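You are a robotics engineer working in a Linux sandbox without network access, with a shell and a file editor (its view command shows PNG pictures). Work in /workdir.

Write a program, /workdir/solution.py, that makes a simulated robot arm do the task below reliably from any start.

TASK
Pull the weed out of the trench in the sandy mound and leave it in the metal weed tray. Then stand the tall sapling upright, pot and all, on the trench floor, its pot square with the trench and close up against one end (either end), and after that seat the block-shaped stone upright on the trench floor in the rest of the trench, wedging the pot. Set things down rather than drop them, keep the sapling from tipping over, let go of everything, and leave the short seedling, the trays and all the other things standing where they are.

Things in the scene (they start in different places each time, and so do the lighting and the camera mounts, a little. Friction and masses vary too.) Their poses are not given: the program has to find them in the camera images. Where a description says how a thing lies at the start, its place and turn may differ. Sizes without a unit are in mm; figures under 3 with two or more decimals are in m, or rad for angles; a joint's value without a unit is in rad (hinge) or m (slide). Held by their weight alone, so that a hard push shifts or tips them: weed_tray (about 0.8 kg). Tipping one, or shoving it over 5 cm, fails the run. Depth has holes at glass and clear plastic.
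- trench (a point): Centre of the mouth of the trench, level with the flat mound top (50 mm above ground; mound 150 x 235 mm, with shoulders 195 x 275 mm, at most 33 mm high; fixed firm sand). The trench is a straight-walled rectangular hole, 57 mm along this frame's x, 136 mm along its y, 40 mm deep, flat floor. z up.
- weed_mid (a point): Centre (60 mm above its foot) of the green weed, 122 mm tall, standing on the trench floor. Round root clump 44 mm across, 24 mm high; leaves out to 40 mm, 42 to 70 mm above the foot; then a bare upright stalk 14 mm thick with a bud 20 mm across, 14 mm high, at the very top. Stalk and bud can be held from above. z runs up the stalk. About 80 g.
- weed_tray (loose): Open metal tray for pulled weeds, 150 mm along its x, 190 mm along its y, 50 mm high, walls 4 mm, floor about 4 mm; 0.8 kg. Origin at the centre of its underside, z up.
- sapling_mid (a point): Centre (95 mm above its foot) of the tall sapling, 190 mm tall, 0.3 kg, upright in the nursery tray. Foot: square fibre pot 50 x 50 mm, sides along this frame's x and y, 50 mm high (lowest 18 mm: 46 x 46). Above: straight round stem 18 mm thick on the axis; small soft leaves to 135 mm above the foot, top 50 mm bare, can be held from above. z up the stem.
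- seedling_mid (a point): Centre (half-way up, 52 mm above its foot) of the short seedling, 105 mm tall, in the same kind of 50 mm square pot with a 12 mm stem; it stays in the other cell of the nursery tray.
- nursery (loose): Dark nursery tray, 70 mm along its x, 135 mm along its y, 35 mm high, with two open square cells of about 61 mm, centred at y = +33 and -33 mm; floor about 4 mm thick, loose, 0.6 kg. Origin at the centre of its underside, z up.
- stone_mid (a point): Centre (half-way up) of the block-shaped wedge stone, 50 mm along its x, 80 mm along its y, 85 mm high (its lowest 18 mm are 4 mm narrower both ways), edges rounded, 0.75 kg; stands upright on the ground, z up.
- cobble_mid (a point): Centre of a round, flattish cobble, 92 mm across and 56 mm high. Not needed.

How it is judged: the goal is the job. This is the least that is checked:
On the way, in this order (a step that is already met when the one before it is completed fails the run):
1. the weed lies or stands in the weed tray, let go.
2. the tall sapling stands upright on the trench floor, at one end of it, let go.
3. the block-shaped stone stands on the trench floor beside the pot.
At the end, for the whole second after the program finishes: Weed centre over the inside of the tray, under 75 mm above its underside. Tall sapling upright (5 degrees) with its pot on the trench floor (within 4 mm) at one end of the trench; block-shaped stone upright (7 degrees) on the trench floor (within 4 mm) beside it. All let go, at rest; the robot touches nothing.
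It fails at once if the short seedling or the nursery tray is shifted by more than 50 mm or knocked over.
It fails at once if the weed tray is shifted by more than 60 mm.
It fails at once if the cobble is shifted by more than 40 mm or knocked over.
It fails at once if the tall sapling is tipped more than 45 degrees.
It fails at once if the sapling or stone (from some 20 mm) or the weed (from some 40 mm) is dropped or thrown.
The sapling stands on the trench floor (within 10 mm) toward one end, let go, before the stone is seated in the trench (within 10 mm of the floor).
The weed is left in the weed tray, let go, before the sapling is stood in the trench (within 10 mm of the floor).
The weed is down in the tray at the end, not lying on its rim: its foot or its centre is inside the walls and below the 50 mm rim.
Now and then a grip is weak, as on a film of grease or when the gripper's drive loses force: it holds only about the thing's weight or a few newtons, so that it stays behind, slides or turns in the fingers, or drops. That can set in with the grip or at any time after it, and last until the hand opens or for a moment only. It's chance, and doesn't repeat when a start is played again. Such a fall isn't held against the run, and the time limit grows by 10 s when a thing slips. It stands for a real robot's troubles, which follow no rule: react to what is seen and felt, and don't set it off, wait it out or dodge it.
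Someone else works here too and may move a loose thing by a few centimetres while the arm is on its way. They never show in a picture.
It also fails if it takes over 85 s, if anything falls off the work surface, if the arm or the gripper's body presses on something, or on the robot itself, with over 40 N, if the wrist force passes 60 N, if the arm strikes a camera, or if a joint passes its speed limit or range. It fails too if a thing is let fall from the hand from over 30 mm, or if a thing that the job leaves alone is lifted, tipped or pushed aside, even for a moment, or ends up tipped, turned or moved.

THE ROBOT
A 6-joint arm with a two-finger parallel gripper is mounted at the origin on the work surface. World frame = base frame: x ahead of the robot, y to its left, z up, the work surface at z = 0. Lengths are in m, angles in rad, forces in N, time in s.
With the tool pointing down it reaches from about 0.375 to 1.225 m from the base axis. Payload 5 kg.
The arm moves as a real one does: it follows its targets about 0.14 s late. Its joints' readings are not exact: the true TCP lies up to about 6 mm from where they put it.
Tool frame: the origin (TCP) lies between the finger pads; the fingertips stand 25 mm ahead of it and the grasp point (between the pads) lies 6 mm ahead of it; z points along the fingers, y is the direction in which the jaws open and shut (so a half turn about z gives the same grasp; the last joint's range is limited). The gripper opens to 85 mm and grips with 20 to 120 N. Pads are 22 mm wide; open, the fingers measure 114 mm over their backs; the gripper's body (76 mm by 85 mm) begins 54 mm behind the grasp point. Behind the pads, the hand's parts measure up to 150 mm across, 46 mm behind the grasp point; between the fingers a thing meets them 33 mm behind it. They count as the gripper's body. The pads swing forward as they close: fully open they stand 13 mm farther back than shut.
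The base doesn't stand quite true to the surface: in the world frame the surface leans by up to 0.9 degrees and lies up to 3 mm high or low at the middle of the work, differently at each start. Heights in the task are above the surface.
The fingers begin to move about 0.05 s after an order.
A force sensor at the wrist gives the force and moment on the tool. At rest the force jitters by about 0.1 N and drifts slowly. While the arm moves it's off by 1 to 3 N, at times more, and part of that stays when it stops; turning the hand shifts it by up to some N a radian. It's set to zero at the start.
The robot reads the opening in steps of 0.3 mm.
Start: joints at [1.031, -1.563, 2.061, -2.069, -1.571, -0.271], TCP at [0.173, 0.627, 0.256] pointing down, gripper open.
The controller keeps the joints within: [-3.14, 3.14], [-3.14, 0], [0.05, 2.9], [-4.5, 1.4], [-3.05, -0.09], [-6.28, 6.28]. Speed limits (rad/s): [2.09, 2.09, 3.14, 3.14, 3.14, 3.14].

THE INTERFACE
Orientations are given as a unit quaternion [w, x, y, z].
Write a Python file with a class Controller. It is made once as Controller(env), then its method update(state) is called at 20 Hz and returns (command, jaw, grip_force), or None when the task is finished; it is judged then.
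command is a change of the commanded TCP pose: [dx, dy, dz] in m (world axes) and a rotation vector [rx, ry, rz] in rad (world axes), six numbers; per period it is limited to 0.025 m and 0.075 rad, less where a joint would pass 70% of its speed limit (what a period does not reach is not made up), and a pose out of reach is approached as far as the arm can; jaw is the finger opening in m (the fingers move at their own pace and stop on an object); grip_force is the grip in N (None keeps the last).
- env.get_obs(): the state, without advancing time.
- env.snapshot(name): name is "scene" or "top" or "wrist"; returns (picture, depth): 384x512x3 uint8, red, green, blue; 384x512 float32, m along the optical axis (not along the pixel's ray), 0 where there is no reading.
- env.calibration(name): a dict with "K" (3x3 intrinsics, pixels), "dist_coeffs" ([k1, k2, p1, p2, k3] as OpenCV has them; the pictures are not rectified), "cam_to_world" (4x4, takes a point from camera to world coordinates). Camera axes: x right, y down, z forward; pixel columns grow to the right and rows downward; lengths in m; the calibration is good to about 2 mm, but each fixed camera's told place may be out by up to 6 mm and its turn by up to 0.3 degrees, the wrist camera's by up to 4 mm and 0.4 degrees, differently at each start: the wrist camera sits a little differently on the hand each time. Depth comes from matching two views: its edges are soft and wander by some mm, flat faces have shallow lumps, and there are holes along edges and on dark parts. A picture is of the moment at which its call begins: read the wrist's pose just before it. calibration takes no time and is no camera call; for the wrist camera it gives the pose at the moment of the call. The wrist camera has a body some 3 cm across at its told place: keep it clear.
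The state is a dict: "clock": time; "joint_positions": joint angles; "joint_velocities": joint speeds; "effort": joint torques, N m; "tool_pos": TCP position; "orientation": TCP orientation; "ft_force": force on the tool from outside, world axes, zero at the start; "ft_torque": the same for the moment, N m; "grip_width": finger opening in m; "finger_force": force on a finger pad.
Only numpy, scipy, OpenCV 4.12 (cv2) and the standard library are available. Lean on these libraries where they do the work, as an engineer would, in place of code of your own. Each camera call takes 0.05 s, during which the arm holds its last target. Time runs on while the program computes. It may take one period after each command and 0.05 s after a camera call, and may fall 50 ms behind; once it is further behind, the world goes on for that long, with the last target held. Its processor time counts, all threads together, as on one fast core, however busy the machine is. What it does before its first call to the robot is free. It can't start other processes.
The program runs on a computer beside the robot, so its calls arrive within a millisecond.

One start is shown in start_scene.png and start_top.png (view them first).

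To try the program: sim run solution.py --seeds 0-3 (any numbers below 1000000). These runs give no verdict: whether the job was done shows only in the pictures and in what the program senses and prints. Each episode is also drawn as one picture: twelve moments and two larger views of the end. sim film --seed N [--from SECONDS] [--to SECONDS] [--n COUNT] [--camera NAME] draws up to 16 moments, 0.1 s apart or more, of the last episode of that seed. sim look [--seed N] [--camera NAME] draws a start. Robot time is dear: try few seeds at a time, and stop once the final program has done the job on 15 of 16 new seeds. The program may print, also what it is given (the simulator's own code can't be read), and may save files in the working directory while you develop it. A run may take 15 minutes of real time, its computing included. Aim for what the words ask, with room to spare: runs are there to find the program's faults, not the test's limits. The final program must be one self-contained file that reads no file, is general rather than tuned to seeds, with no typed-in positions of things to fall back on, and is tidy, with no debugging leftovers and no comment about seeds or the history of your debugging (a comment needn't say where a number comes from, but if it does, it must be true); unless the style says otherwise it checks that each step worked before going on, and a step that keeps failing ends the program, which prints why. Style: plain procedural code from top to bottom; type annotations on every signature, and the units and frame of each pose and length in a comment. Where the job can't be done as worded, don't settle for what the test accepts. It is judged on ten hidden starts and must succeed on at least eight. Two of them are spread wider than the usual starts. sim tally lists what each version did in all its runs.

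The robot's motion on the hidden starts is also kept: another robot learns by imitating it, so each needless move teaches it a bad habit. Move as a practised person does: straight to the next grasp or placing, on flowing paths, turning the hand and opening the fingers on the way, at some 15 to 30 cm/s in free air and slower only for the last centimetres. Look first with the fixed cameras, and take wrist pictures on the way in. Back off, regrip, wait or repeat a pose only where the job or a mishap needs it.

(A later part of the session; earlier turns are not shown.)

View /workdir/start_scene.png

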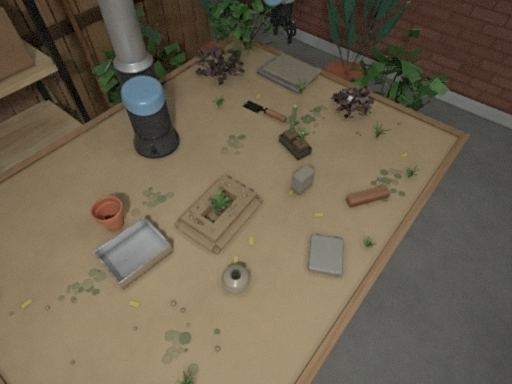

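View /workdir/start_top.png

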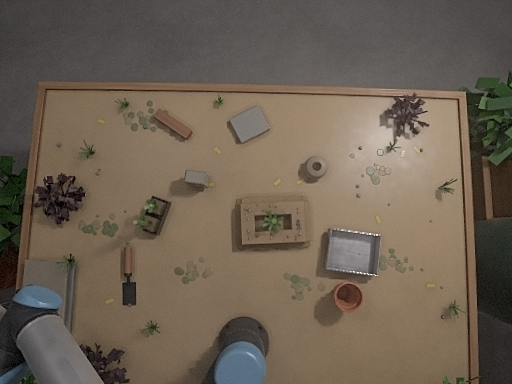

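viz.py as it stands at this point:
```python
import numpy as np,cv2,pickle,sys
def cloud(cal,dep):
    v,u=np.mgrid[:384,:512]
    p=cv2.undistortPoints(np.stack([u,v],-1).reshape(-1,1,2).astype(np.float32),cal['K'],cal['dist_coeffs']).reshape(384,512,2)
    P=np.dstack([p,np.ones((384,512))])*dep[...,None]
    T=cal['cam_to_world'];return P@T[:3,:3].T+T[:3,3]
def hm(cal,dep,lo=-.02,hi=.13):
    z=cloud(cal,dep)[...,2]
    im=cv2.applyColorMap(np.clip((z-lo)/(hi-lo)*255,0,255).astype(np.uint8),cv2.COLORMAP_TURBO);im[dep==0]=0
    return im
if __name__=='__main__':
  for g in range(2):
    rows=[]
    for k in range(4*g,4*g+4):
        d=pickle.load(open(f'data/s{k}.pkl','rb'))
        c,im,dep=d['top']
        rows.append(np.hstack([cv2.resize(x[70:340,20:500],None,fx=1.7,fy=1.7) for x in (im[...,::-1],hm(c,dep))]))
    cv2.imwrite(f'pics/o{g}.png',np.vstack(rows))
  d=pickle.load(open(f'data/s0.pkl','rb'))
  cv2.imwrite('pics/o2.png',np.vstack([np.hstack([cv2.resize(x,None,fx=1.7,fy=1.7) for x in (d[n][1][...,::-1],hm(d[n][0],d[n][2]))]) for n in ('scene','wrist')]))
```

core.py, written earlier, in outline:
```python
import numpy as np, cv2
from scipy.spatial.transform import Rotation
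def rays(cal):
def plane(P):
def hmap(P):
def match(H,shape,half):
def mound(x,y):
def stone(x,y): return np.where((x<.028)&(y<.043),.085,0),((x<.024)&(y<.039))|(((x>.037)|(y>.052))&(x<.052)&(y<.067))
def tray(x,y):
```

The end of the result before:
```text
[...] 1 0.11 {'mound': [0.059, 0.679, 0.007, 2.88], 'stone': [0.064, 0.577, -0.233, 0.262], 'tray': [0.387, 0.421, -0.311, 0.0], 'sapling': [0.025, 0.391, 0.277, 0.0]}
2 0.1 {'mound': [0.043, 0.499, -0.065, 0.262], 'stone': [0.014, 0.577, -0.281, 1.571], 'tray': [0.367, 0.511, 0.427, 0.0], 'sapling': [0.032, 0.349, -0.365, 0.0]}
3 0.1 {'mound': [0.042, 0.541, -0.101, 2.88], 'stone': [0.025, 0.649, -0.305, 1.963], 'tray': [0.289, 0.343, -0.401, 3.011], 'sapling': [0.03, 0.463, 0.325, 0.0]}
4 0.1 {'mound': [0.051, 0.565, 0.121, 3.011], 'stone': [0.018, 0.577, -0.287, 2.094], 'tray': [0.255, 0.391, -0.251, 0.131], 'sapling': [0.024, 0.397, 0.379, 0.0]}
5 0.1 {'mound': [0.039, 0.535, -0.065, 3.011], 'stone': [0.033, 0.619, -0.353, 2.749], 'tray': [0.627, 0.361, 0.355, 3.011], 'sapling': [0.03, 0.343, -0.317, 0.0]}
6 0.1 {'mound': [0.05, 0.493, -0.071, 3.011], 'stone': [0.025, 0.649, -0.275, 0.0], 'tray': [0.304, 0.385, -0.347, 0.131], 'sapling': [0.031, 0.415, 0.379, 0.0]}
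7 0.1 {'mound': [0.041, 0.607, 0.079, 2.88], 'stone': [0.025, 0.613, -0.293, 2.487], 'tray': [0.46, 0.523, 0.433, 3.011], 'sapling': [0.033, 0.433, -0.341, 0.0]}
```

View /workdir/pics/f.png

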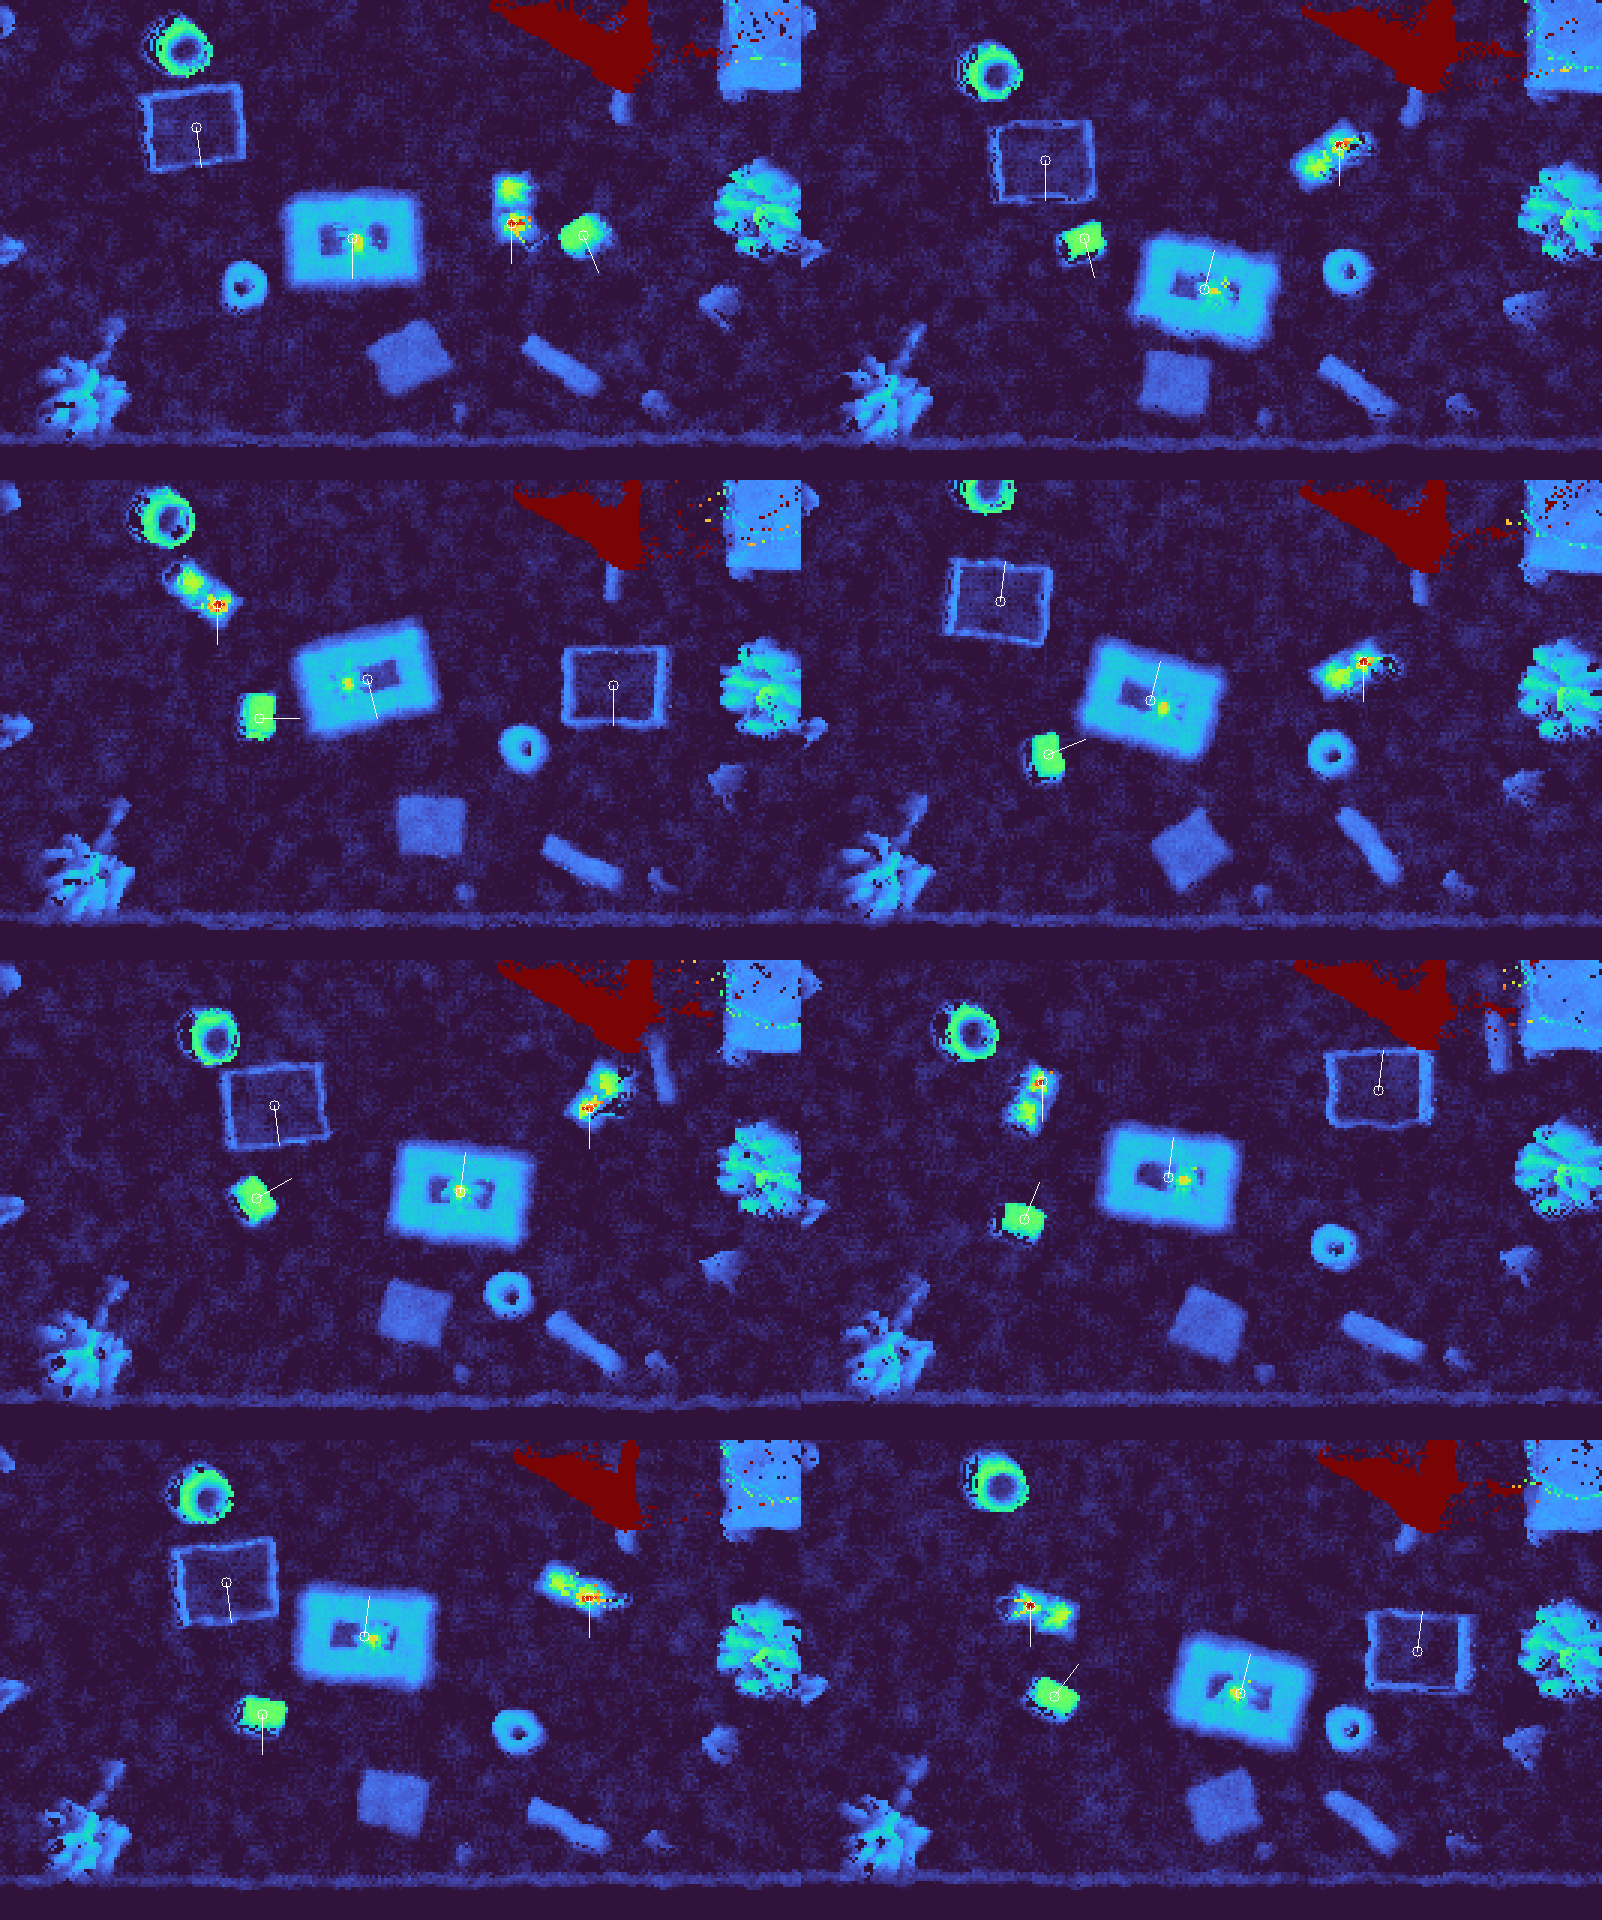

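```bash
cd /workdir; cat core.py | sed '/^if __name__/,$d' > tour.py; cat >> tour.py <<'E'
import pickle,os
class Controller:
    def __init__(s,env):
        s.env=env;s.g=s.run();s.log=[];s.shots=[];s.jaw=.085
    def update(s,st):
        s.st=st;s.log.append((st,getattr(s,'cmd',None)));return next(s.g,None)
    def shot(s,tag):
        c=s.env.calibration('wrist');s.shots.append((tag,s.env.get_obs(),c)+tuple(s.env.snapshot('wrist')))
    def go(s,g,tag,every=0):
        a=s.cmd.copy();g=np.array(g);n=int(max(np.linalg.norm(g[:3]-a[:3])/.2,abs(g[3]-a[3])/.7,.6)*20)
        for i in range(1,n+1):
            f=.5-.5*np.cos(np.pi*i/n);p=a+(g-a)*f;d=p-s.cmd;s.cmd=p
            yield [*d[:3],0,0,d[3]],s.jaw,40
            if every and i in (int(n*.7),int(n*.85)): s.shot(tag+'_mv')
        for i in range(8): yield [0]*6,s.jaw,40
        s.shot(tag)
    def run(s):
        e=s.env
        v=[(e.calibration(n),e.snapshot(n)[1]) for n in ('top','scene')]
        o,H,cs=overview(v);s.shot('start')
        s.cmd=np.r_[s.st['tool_pos'],1.302]
        near=lambda a,p,r:a+p*np.round((r-a)/p)
        sp=o['sapling'];m=o['mound'];t=o['stone']
        yield from s.go([m[1],m[2],.27,near(m[3]+np.pi/2,np.pi,1.3)],'mound_hi',1)
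        yield from s.go([m[1],m[2],.18,s.cmd[3]],'mound_lo')
        yield from s.go([m[1],m[2],.18,s.cmd[3]-np.pi],'mound_lo_turn')
        yield from s.go([m[1],m[2],.28,s.cmd[3]],'mound_hi_turn')
        yield from s.go([sp[1],sp[2],.28,s.cmd[3]],'sap_hi',1)
        s.jaw=.055
        yield from s.go([sp[1],sp[2],.23,s.cmd[3]],'sap_lo')
        yield from s.go([sp[1],sp[2],.19,s.cmd[3]],'sap_at')
        yield from s.go([sp[1],sp[2],.27,s.cmd[3]],'sap_up')
        s.jaw=.075
        yield from s.go([t[1],t[2],.25,near(t[3]+np.pi/2,np.pi,s.cmd[3])],'stone_hi',1)
        yield from s.go([t[1],t[2],.14,s.cmd[3]],'stone_lo',1)
        pickle.dump((o,cs,s.log,s.shots),open('data/t%d.pkl'%int(m[1]*1000+m[2]*1000),'wb'))
E
sim run tour.py --seeds 8-10; ls data pics
```

```text
seed 8: ran (22.49 s, 0.09 s of it while the program computed)
  peaks (forces smoothed over 0.04 s; joint_speed as a share of its limit): {'wrist_N': 2.29, 'joint_speed': 0.36}; upsets: ['wedge_stone was moved 16 mm at 20.4 s']
seed 9: ran (20.48 s, 0.08 s of it while the program computed)
  peaks (forces smoothed over 0.04 s; joint_speed as a share of its limit): {'wrist_N': 2.39, 'joint_speed': 0.35}; upsets: ['wedge_stone was moved 22 mm at 18.4 s']
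seed 10: ran (21.74 s, 0.09 s of it while the program computed)
  peaks (forces smoothed over 0.04 s; joint_speed as a share of its limit): {'wrist_N': 2.23, 'joint_speed': 0.35}
seed 8 drawn, picture: /workdir/pics/film_11_8.png
seed 9 drawn, picture: /workdir/pics/film_11_9.png
seed 10 drawn, picture: /workdir/pics/film_11_10.png
3 run
data:
s0.pkl
s1.pkl
s2.pkl
s3.pkl
s4.pkl
s5.pkl
s6.pkl
s7.pkl
t559.pkl
t698.pkl
t733.pkl

pics:
f.png
film_11_10.png
film_11_8.png
film_11_9.png
o0.png
o1.png
o2.png
```

```bash
cd /workdir; cat > a3.py <<'E'
from viz import *
np.set_printoptions(precision=2,suppress=True,linewidth=170)
o,cs,log,shots=pickle.load(open('data/t559.pkl','rb'))
for st,c in log[1:110:3]: print(round(st['clock'],2),(st['tool_pos']-c[:3])*1000,st['ft_force'],st['ft_torque'])
print([s[0] for s in shots])
def sheet(f,tags,out):
    o,cs,log,shots=pickle.load(open(f,'rb'))
    r=[]
    for t in tags:
        s=[s for s in shots if s[0]==t][-1]
        r.append(np.vstack([s[3][...,::-1],hm(s[2],s[4],0,.2)]))
    cv2.imwrite(out,np.vstack([np.hstack(r[:4]),np.hstack(r[4:])]))
sheet('data/t559.pkl',['mound_hi_mv','mound_lo','sap_hi_mv','sap_hi','sap_lo','sap_at','stone_hi','stone_lo'],'pics/f.png')
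E
python3 a3.py
```

View /workdir/pics/f.png

View /workdir/pics/film_11_8.png

```text
0.29 [-0.19  0.28 -0.08] [-0.14  0.01 -0.03] [ 0.    0.01 -0.  ]
0.44 [-2.31  3.93 -0.12] [-0.46  1.12  0.37] [ 0.05  0.03 -0.01]
0.59 [-5.09  8.73 -0.24] [-0.44  0.78 -0.45] [0.06 0.03 0.  ]
0.74 [-7.78 13.47 -0.35] [-0.22  0.56 -0.37] [ 0.05  0.03 -0.  ]
0.89 [-10.33  17.93  -0.42] [ 0.6   0.84 -0.15] [ 0.05  0.02 -0.01]
1.04 [-12.63  22.05  -0.5 ] [ 0.54  0.47 -0.35] [ 0.05  0.03 -0.01]
1.19 [-14.67  25.69  -0.56] [ 1.23  1.12 -0.15] [0.04 0.03 0.  ]
1.34 [-16.42  28.84  -0.59] [2.23 0.82 0.4 ] [ 0.04  0.02 -0.  ]
1.49 [-17.82  31.42  -0.61] [ 0.15 -1.43 -0.28] [0.03 0.02 0.  ]
1.64 [-18.89  33.33  -0.67] [ 0.03 -0.56 -0.68] [0.02 0.01 0.  ]
1.79 [-19.49  34.59  -0.69] [1.02 0.5  0.11] [ 0.01  0.01 -0.  ]
1.94 [-19.8   35.16  -0.73] [1.22 0.87 1.1 ] [0.01 0.   0.  ]
2.09 [-19.66  35.02  -0.75] [ 0.21  0.68 -1.21] [-0.  0. -0.]
2.24 [-19.23  34.16  -0.82] [ 1.82  1.25 -0.34] [-0.01 -0.   -0.  ]
2.39 [-18.36  32.63  -0.78] [ 1.49  1.02 -1.01] [-0.02 -0.   -0.  ]
2.54 [-17.1   30.4   -0.73] [ 0.66 -0.18 -0.23] [-0.03 -0.01  0.  ]
2.74 [-14.24  24.94  -0.63] [-2.29  0.64 -1.38] [ 0.07  0.05 -0.  ]
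2.89 [-13.5   23.81  -0.53] [ 0.07 -0.08 -0.18] [-0.02 -0.01 -0.01]
3.04 [-11.41  20.09  -0.46] [-1.39 -1.34  0.47] [-0.04 -0.02  0.01]
3.24 [-7.24 12.62 -0.33] [ 0.07  0.55 -0.77] [0.04 0.04 0.  ]
3.39 [-6.16 10.72 -0.26] [ 0.82 -0.45  0.14] [-0.02 -0.01 -0.01]
3.54 [-3.53  6.13 -0.17] [ 0.17  0.05 -0.89] [-0.05 -0.02  0.  ]
3.69 [-0.86  1.46 -0.08] [ 0.65 -0.32 -0.13] [-0.04 -0.02 -0.  ]
3.84 [-0.07  0.11 -0.04] [ 0.44  0.09 -0.09] [0.01 0.01 0.  ]
3.99 [ 0.01 -0.02 -0.04] [0.27 0.36 0.01] [ 0.    0.01 -0.  ]
4.19 [ 0.07 -0.04  5.66] [0.01 0.07 0.6 ] [0.01 0.02 0.01]
4.34 [ 0.37 -0.08 22.35] [0.16 0.66 0.55] [0.   0.01 0.01]
4.49 [ 0.5  -0.14 28.53] [-0.06 -0.9   0.71] [0.01 0.01 0.01]
4.64 [ 0.16 -0.07 18.08] [ 0.58 -0.11 -0.75] [0.   0.01 0.  ]
4.79 [-0.24  0.04  2.79] [ 0.1   0.24 -1.33] [ 0.01  0.01 -0.  ]
4.94 [-0.09 -0.01  0.15] [ 0.21  0.23 -0.01] [ 0.    0.   -0.01]
5.09 [ 0.02 -0.05 -0.01] [0.26 0.12 0.2 ] [0.01 0.01 0.01]
5.29 [-0.   -0.01 -0.02] [ 0.28  0.21 -0.  ] [0.01 0.01 0.  ]
5.44 [ 0.01 -0.01 -0.01] [ 0.17 -0.1   0.05] [-0.    0.01  0.  ]
5.59 [-0.02 -0.05 -0.05] [0.15 0.06 0.03] [0.01 0.01 0.  ]
5.74 [-0.   -0.04 -0.05] [-0.28 -0.01  0.04] [0.01 0.02 0.  ]
5.89 [ 0.   -0.04 -0.05] [-0.13  0.13  0.02] [0.01 0.02 0.01]
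['start', 'mound_hi_mv', 'mound_hi_mv', 'mound_hi', 'mound_lo', 'mound_lo_turn', 'mound_hi_turn', 'sap_hi_mv', 'sap_hi_mv', 'sap_hi', 'sap_lo', 'sap_at', 'sap_up', 'stone_hi_mv', 'stone_hi_mv', 'stone_hi', 'stone_lo_mv', 'stone_lo_mv', 'stone_lo']
```

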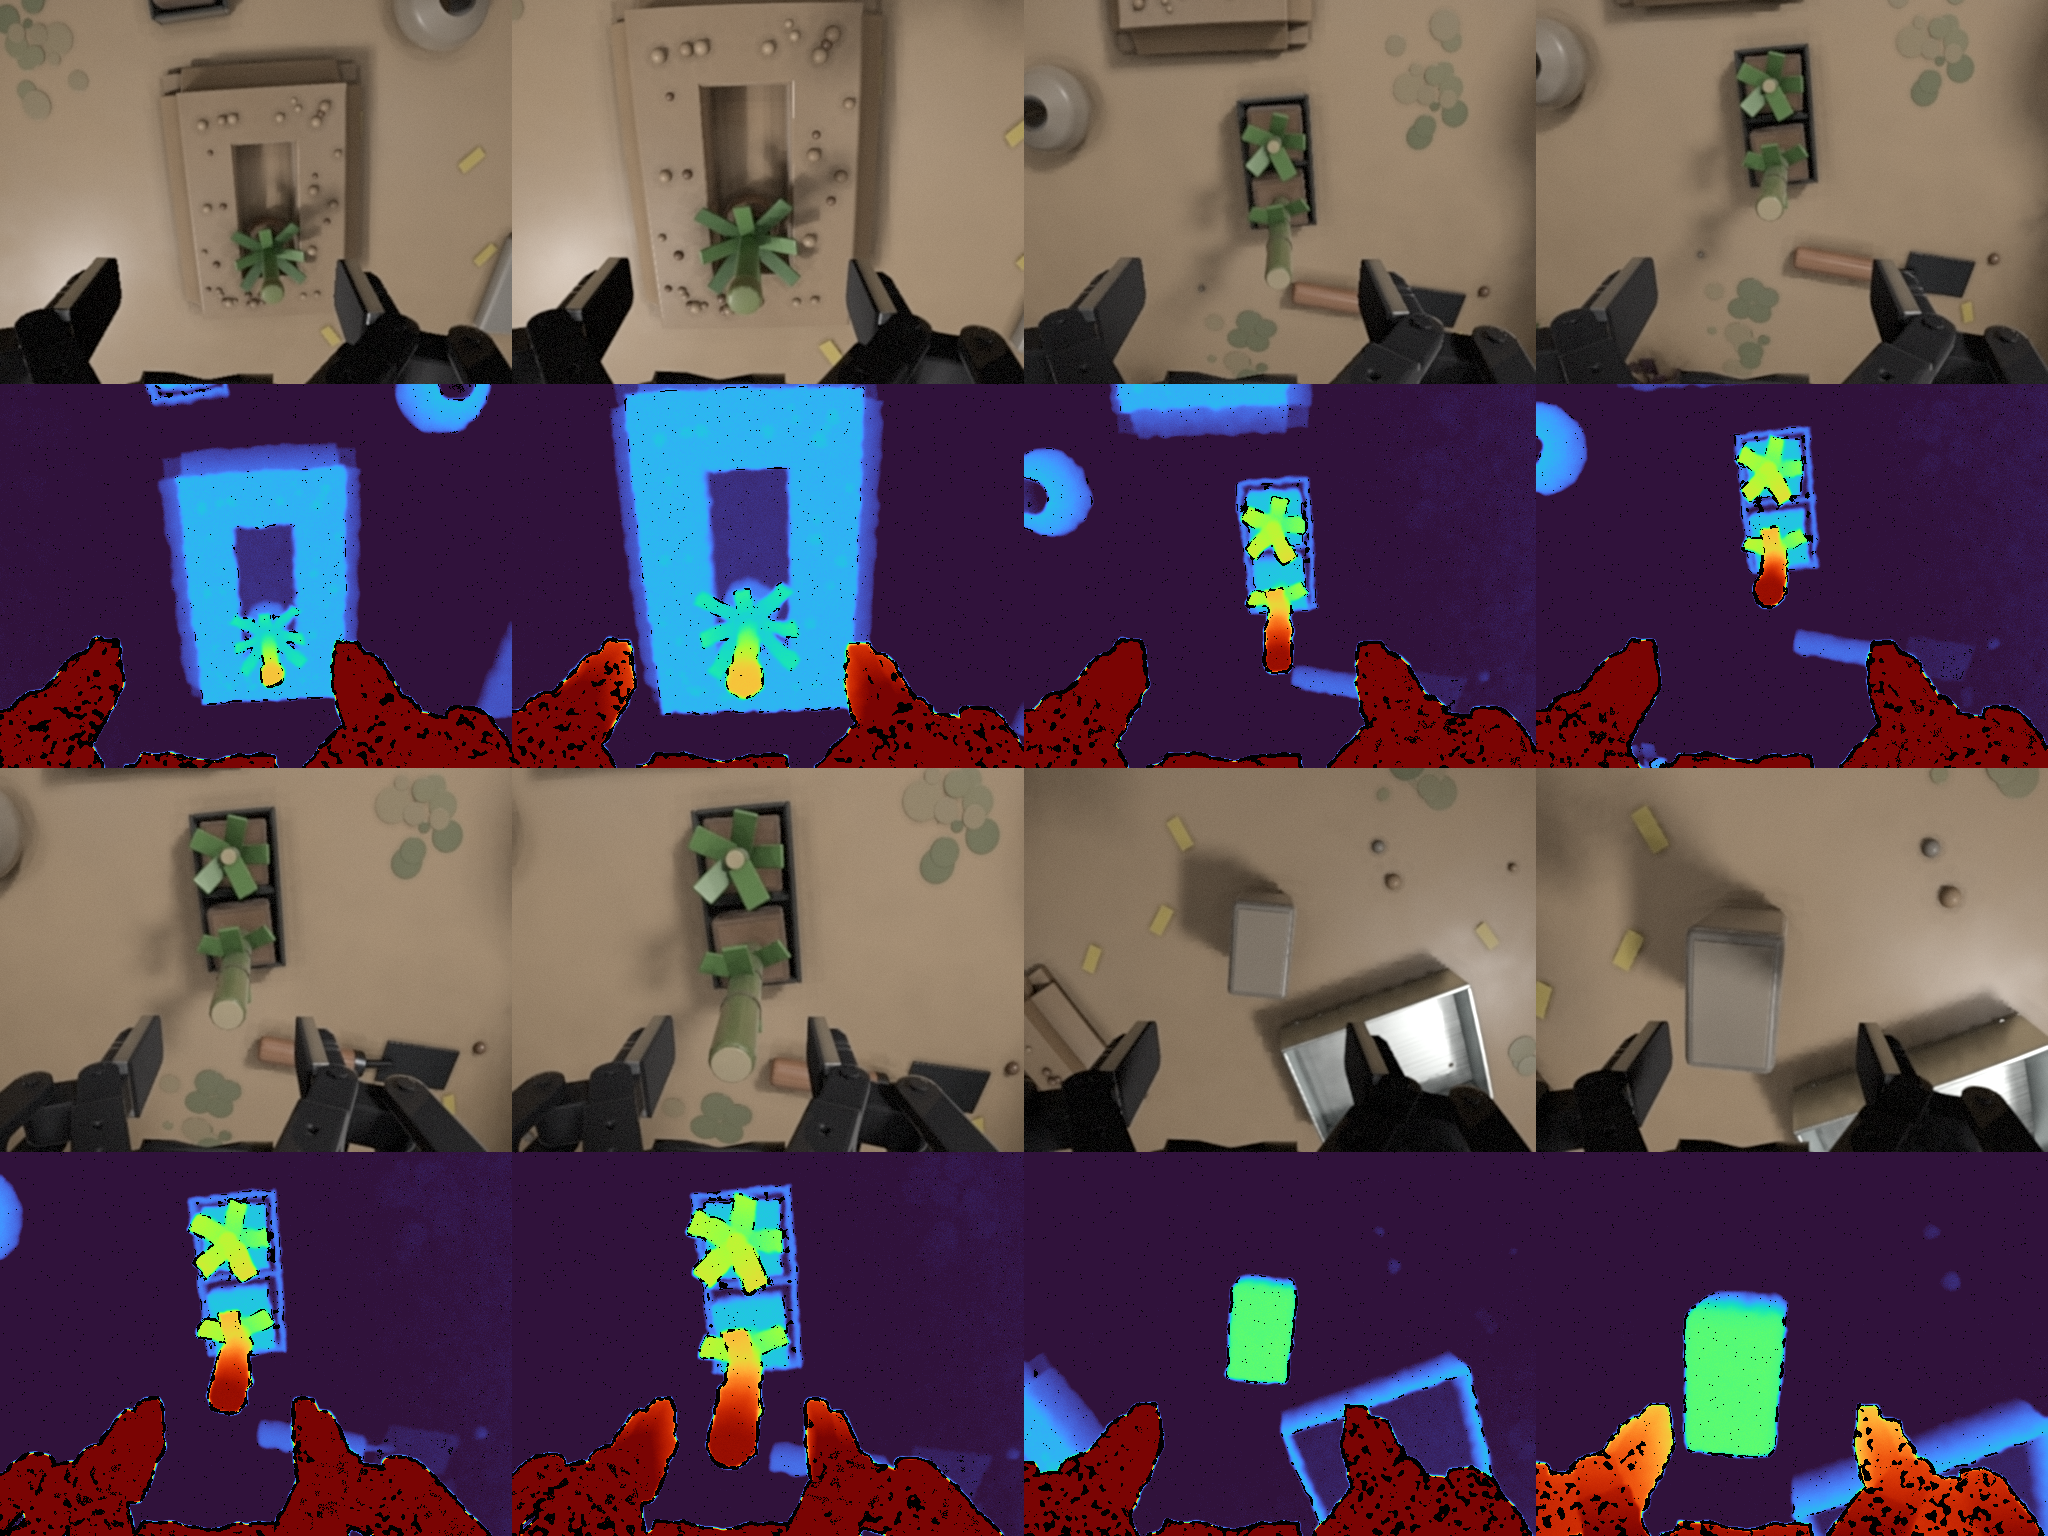

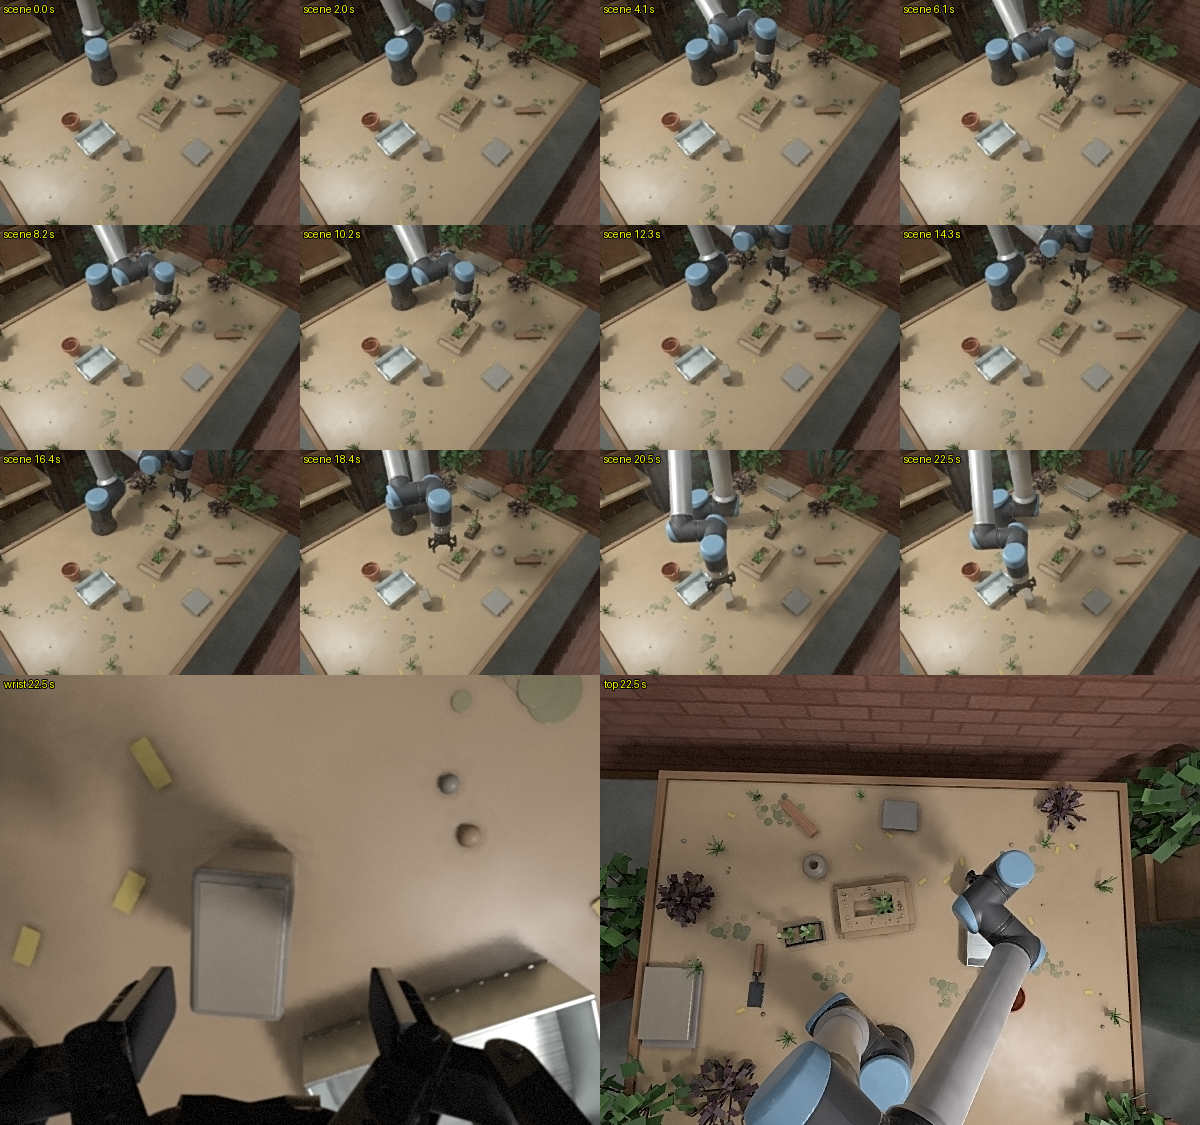

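```bash
cd /workdir; cat > a4.py <<'E'
from viz import *
from core import plane
np.set_printoptions(precision=2,suppress=True,linewidth=170)
def ortho(cal,im,dep,ctr,z,half,px=.0005):
    n=int(half/px);gx,gy=np.mgrid[-n:n,-n:n]*px
    W=np.dstack([gx+ctr[0],gy+ctr[1],z(gx+ctr[0],gy+ctr[1])]).reshape(-1,3)
    T=np.linalg.inv(cal['cam_to_world']);C=W@T[:3,:3].T+T[:3,3]
    uv=cv2.projectPoints(C,np.zeros(3),np.zeros(3),cal['K'],cal['dist_coeffs'])[0].reshape(2*n,2*n,2).astype(np.float32)
    P=cloud(cal,dep);h=(P[...,2]-z(P[...,0],P[...,1])).astype(np.float32);h[dep==0]=1
    hh=cv2.remap(h,uv,None,0);x=cv2.applyColorMap(np.clip((hh+.03)/.04*255,0,255).astype(np.uint8),cv2.COLORMAP_TURBO);x[hh==1]=0
    return np.vstack([cv2.convertScaleAbs(cv2.remap(im[...,::-1],uv,None,1),alpha=1.4),x])
rows=[]
for f in ('t559','t698','t733'):
    o,cs,log,shots=pickle.load(open(f'data/{f}.pkl','rb'));r=[]
    print(f,np.degrees(cs[0][:2]),np.degrees(cs[1][:2]))
    for s in shots:
        P=cloud(s[2],s[4]);c=plane(P[(s[4]>0)&(P[...,2]<.015)][::5]);p=s[1]['tool_pos']
        print('  ',s[0],np.degrees(c[:2]),round(1000*c@[p[0],p[1],1],1))
    for t,k,h,half,px in (('mound_hi','mound',.05,.085,.0005),('mound_lo','mound',.05,.085,.0005),('sap_hi','sapling',.054,.051,.0003),('sap_at','sapling',.054,.051,.0003),('stone_hi','stone',.085,.068,.0004),('stone_lo','stone',.085,.068,.0004)):
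        s=[s for s in shots if s[0]==t][-1];P=cloud(s[2],s[4]);c=plane(P[(s[4]>0)&(P[...,2]<.015)][::5])
        r.append(cv2.resize(ortho(s[2],s[3],s[4],o[k][1:3],lambda x,y:c[0]*x+c[1]*y+c[2]+h,half,px),(340,680)))
    rows.append(np.hstack(r))
cv2.imwrite('pics/f.png',np.vstack(rows))
E
python3 a4.py
```

View /workdir/pics/f.png

```text
t559 [-0.42 -0.19] [-0.21 -0.3 ]
   start [-0.14 -0.49] -1.1
   mound_hi_mv [-0.37 -0.28] -1.8
   mound_hi_mv [-0.4  -0.18] -2.1
   mound_hi [-0.39 -0.16] -2.2
   mound_lo [-0.39 -0.18] -2.0
   mound_lo_turn [-0.82 -0.07] -1.9
   mound_hi_turn [-0.81 -0.08] -2.2
   sap_hi_mv [-0.78 -0.2 ] -2.1
   sap_hi_mv [-0.77 -0.22] -2.0
   sap_hi [-0.76 -0.23] -1.9
   sap_lo [-0.76 -0.2 ] -1.8
   sap_at [-0.78 -0.21] -1.7
   sap_up [-0.75 -0.21] -1.9
   stone_hi_mv [-0.82 -0.31] -1.9
   stone_hi_mv [-0.99 -0.25] -1.9
   stone_hi [-0.87 -0.16] -2.0
   stone_lo_mv [-0.91 -0.13] -2.1
   stone_lo_mv [-0.9  -0.13] -2.0
   stone_lo [-0.82 -0.15] -1.8
t698 [-0.53 -0.41] [-0.62 -0.03]
   start [-0.48 -0.44] -0.2
   mound_hi_mv [-0.81 -0.2 ] -1.5
   mound_hi_mv [-0.83 -0.16] -1.9
   mound_hi [-0.83 -0.15] -2.0
   mound_lo [-0.83 -0.16] -2.3
   mound_lo_turn [-0.9  -0.62] -2.4
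   mound_hi_turn [-0.91 -0.63] -2.1
   sap_hi_mv [-0.92 -0.66] -0.9
   sap_hi_mv [-0.92 -0.68] -0.4
   sap_hi [-0.9  -0.68] -0.0
   sap_lo [-0.89 -0.68] -0.2
   sap_at [-0.9  -0.66] -0.3
   sap_up [-0.89 -0.69] -0.1
   stone_hi_mv [-0.8  -0.72] -1.7
   stone_hi_mv [-0.76 -0.72] -2.3
   stone_hi [-0.71 -0.72] -2.9
   stone_lo_mv [-0.72 -0.72] -3.3
   stone_lo_mv [-0.74 -0.72] -3.4
   stone_lo [-0.71 -0.71] -3.3
t733 [-0.81  0.63] [-0.58  0.56]
   start [-0.75 -0.09] 6.4
   mound_hi_mv [-1.2   0.53] 0.4
   mound_hi_mv [-1.06  0.27] -1.6
   mound_hi [-1.05  0.29] -2.2
   mound_lo [-1.06  0.25] -2.5
   mound_lo_turn [-0.66  0.18] -2.4
   mound_hi_turn [-0.69  0.25] -2.1
   sap_hi_mv [-0.69  0.34] -2.1
   sap_hi_mv [-0.67  0.36] -2.1
   sap_hi [-0.66  0.37] -2.0
   sap_lo [-0.65  0.38] -2.2
   sap_at [-0.64  0.4 ] -2.3
   sap_up [-0.66  0.37] -2.1
   stone_hi_mv [-0.7  0.5] -3.4
   stone_hi_mv [-0.72  0.52] -3.8
   stone_hi [-0.73  0.53] -3.9
   stone_lo_mv [-0.75  0.54] -4.3
   stone_lo_mv [-0.75  0.55] -4.4
   stone_lo [-0.75  0.55] -4.3
```

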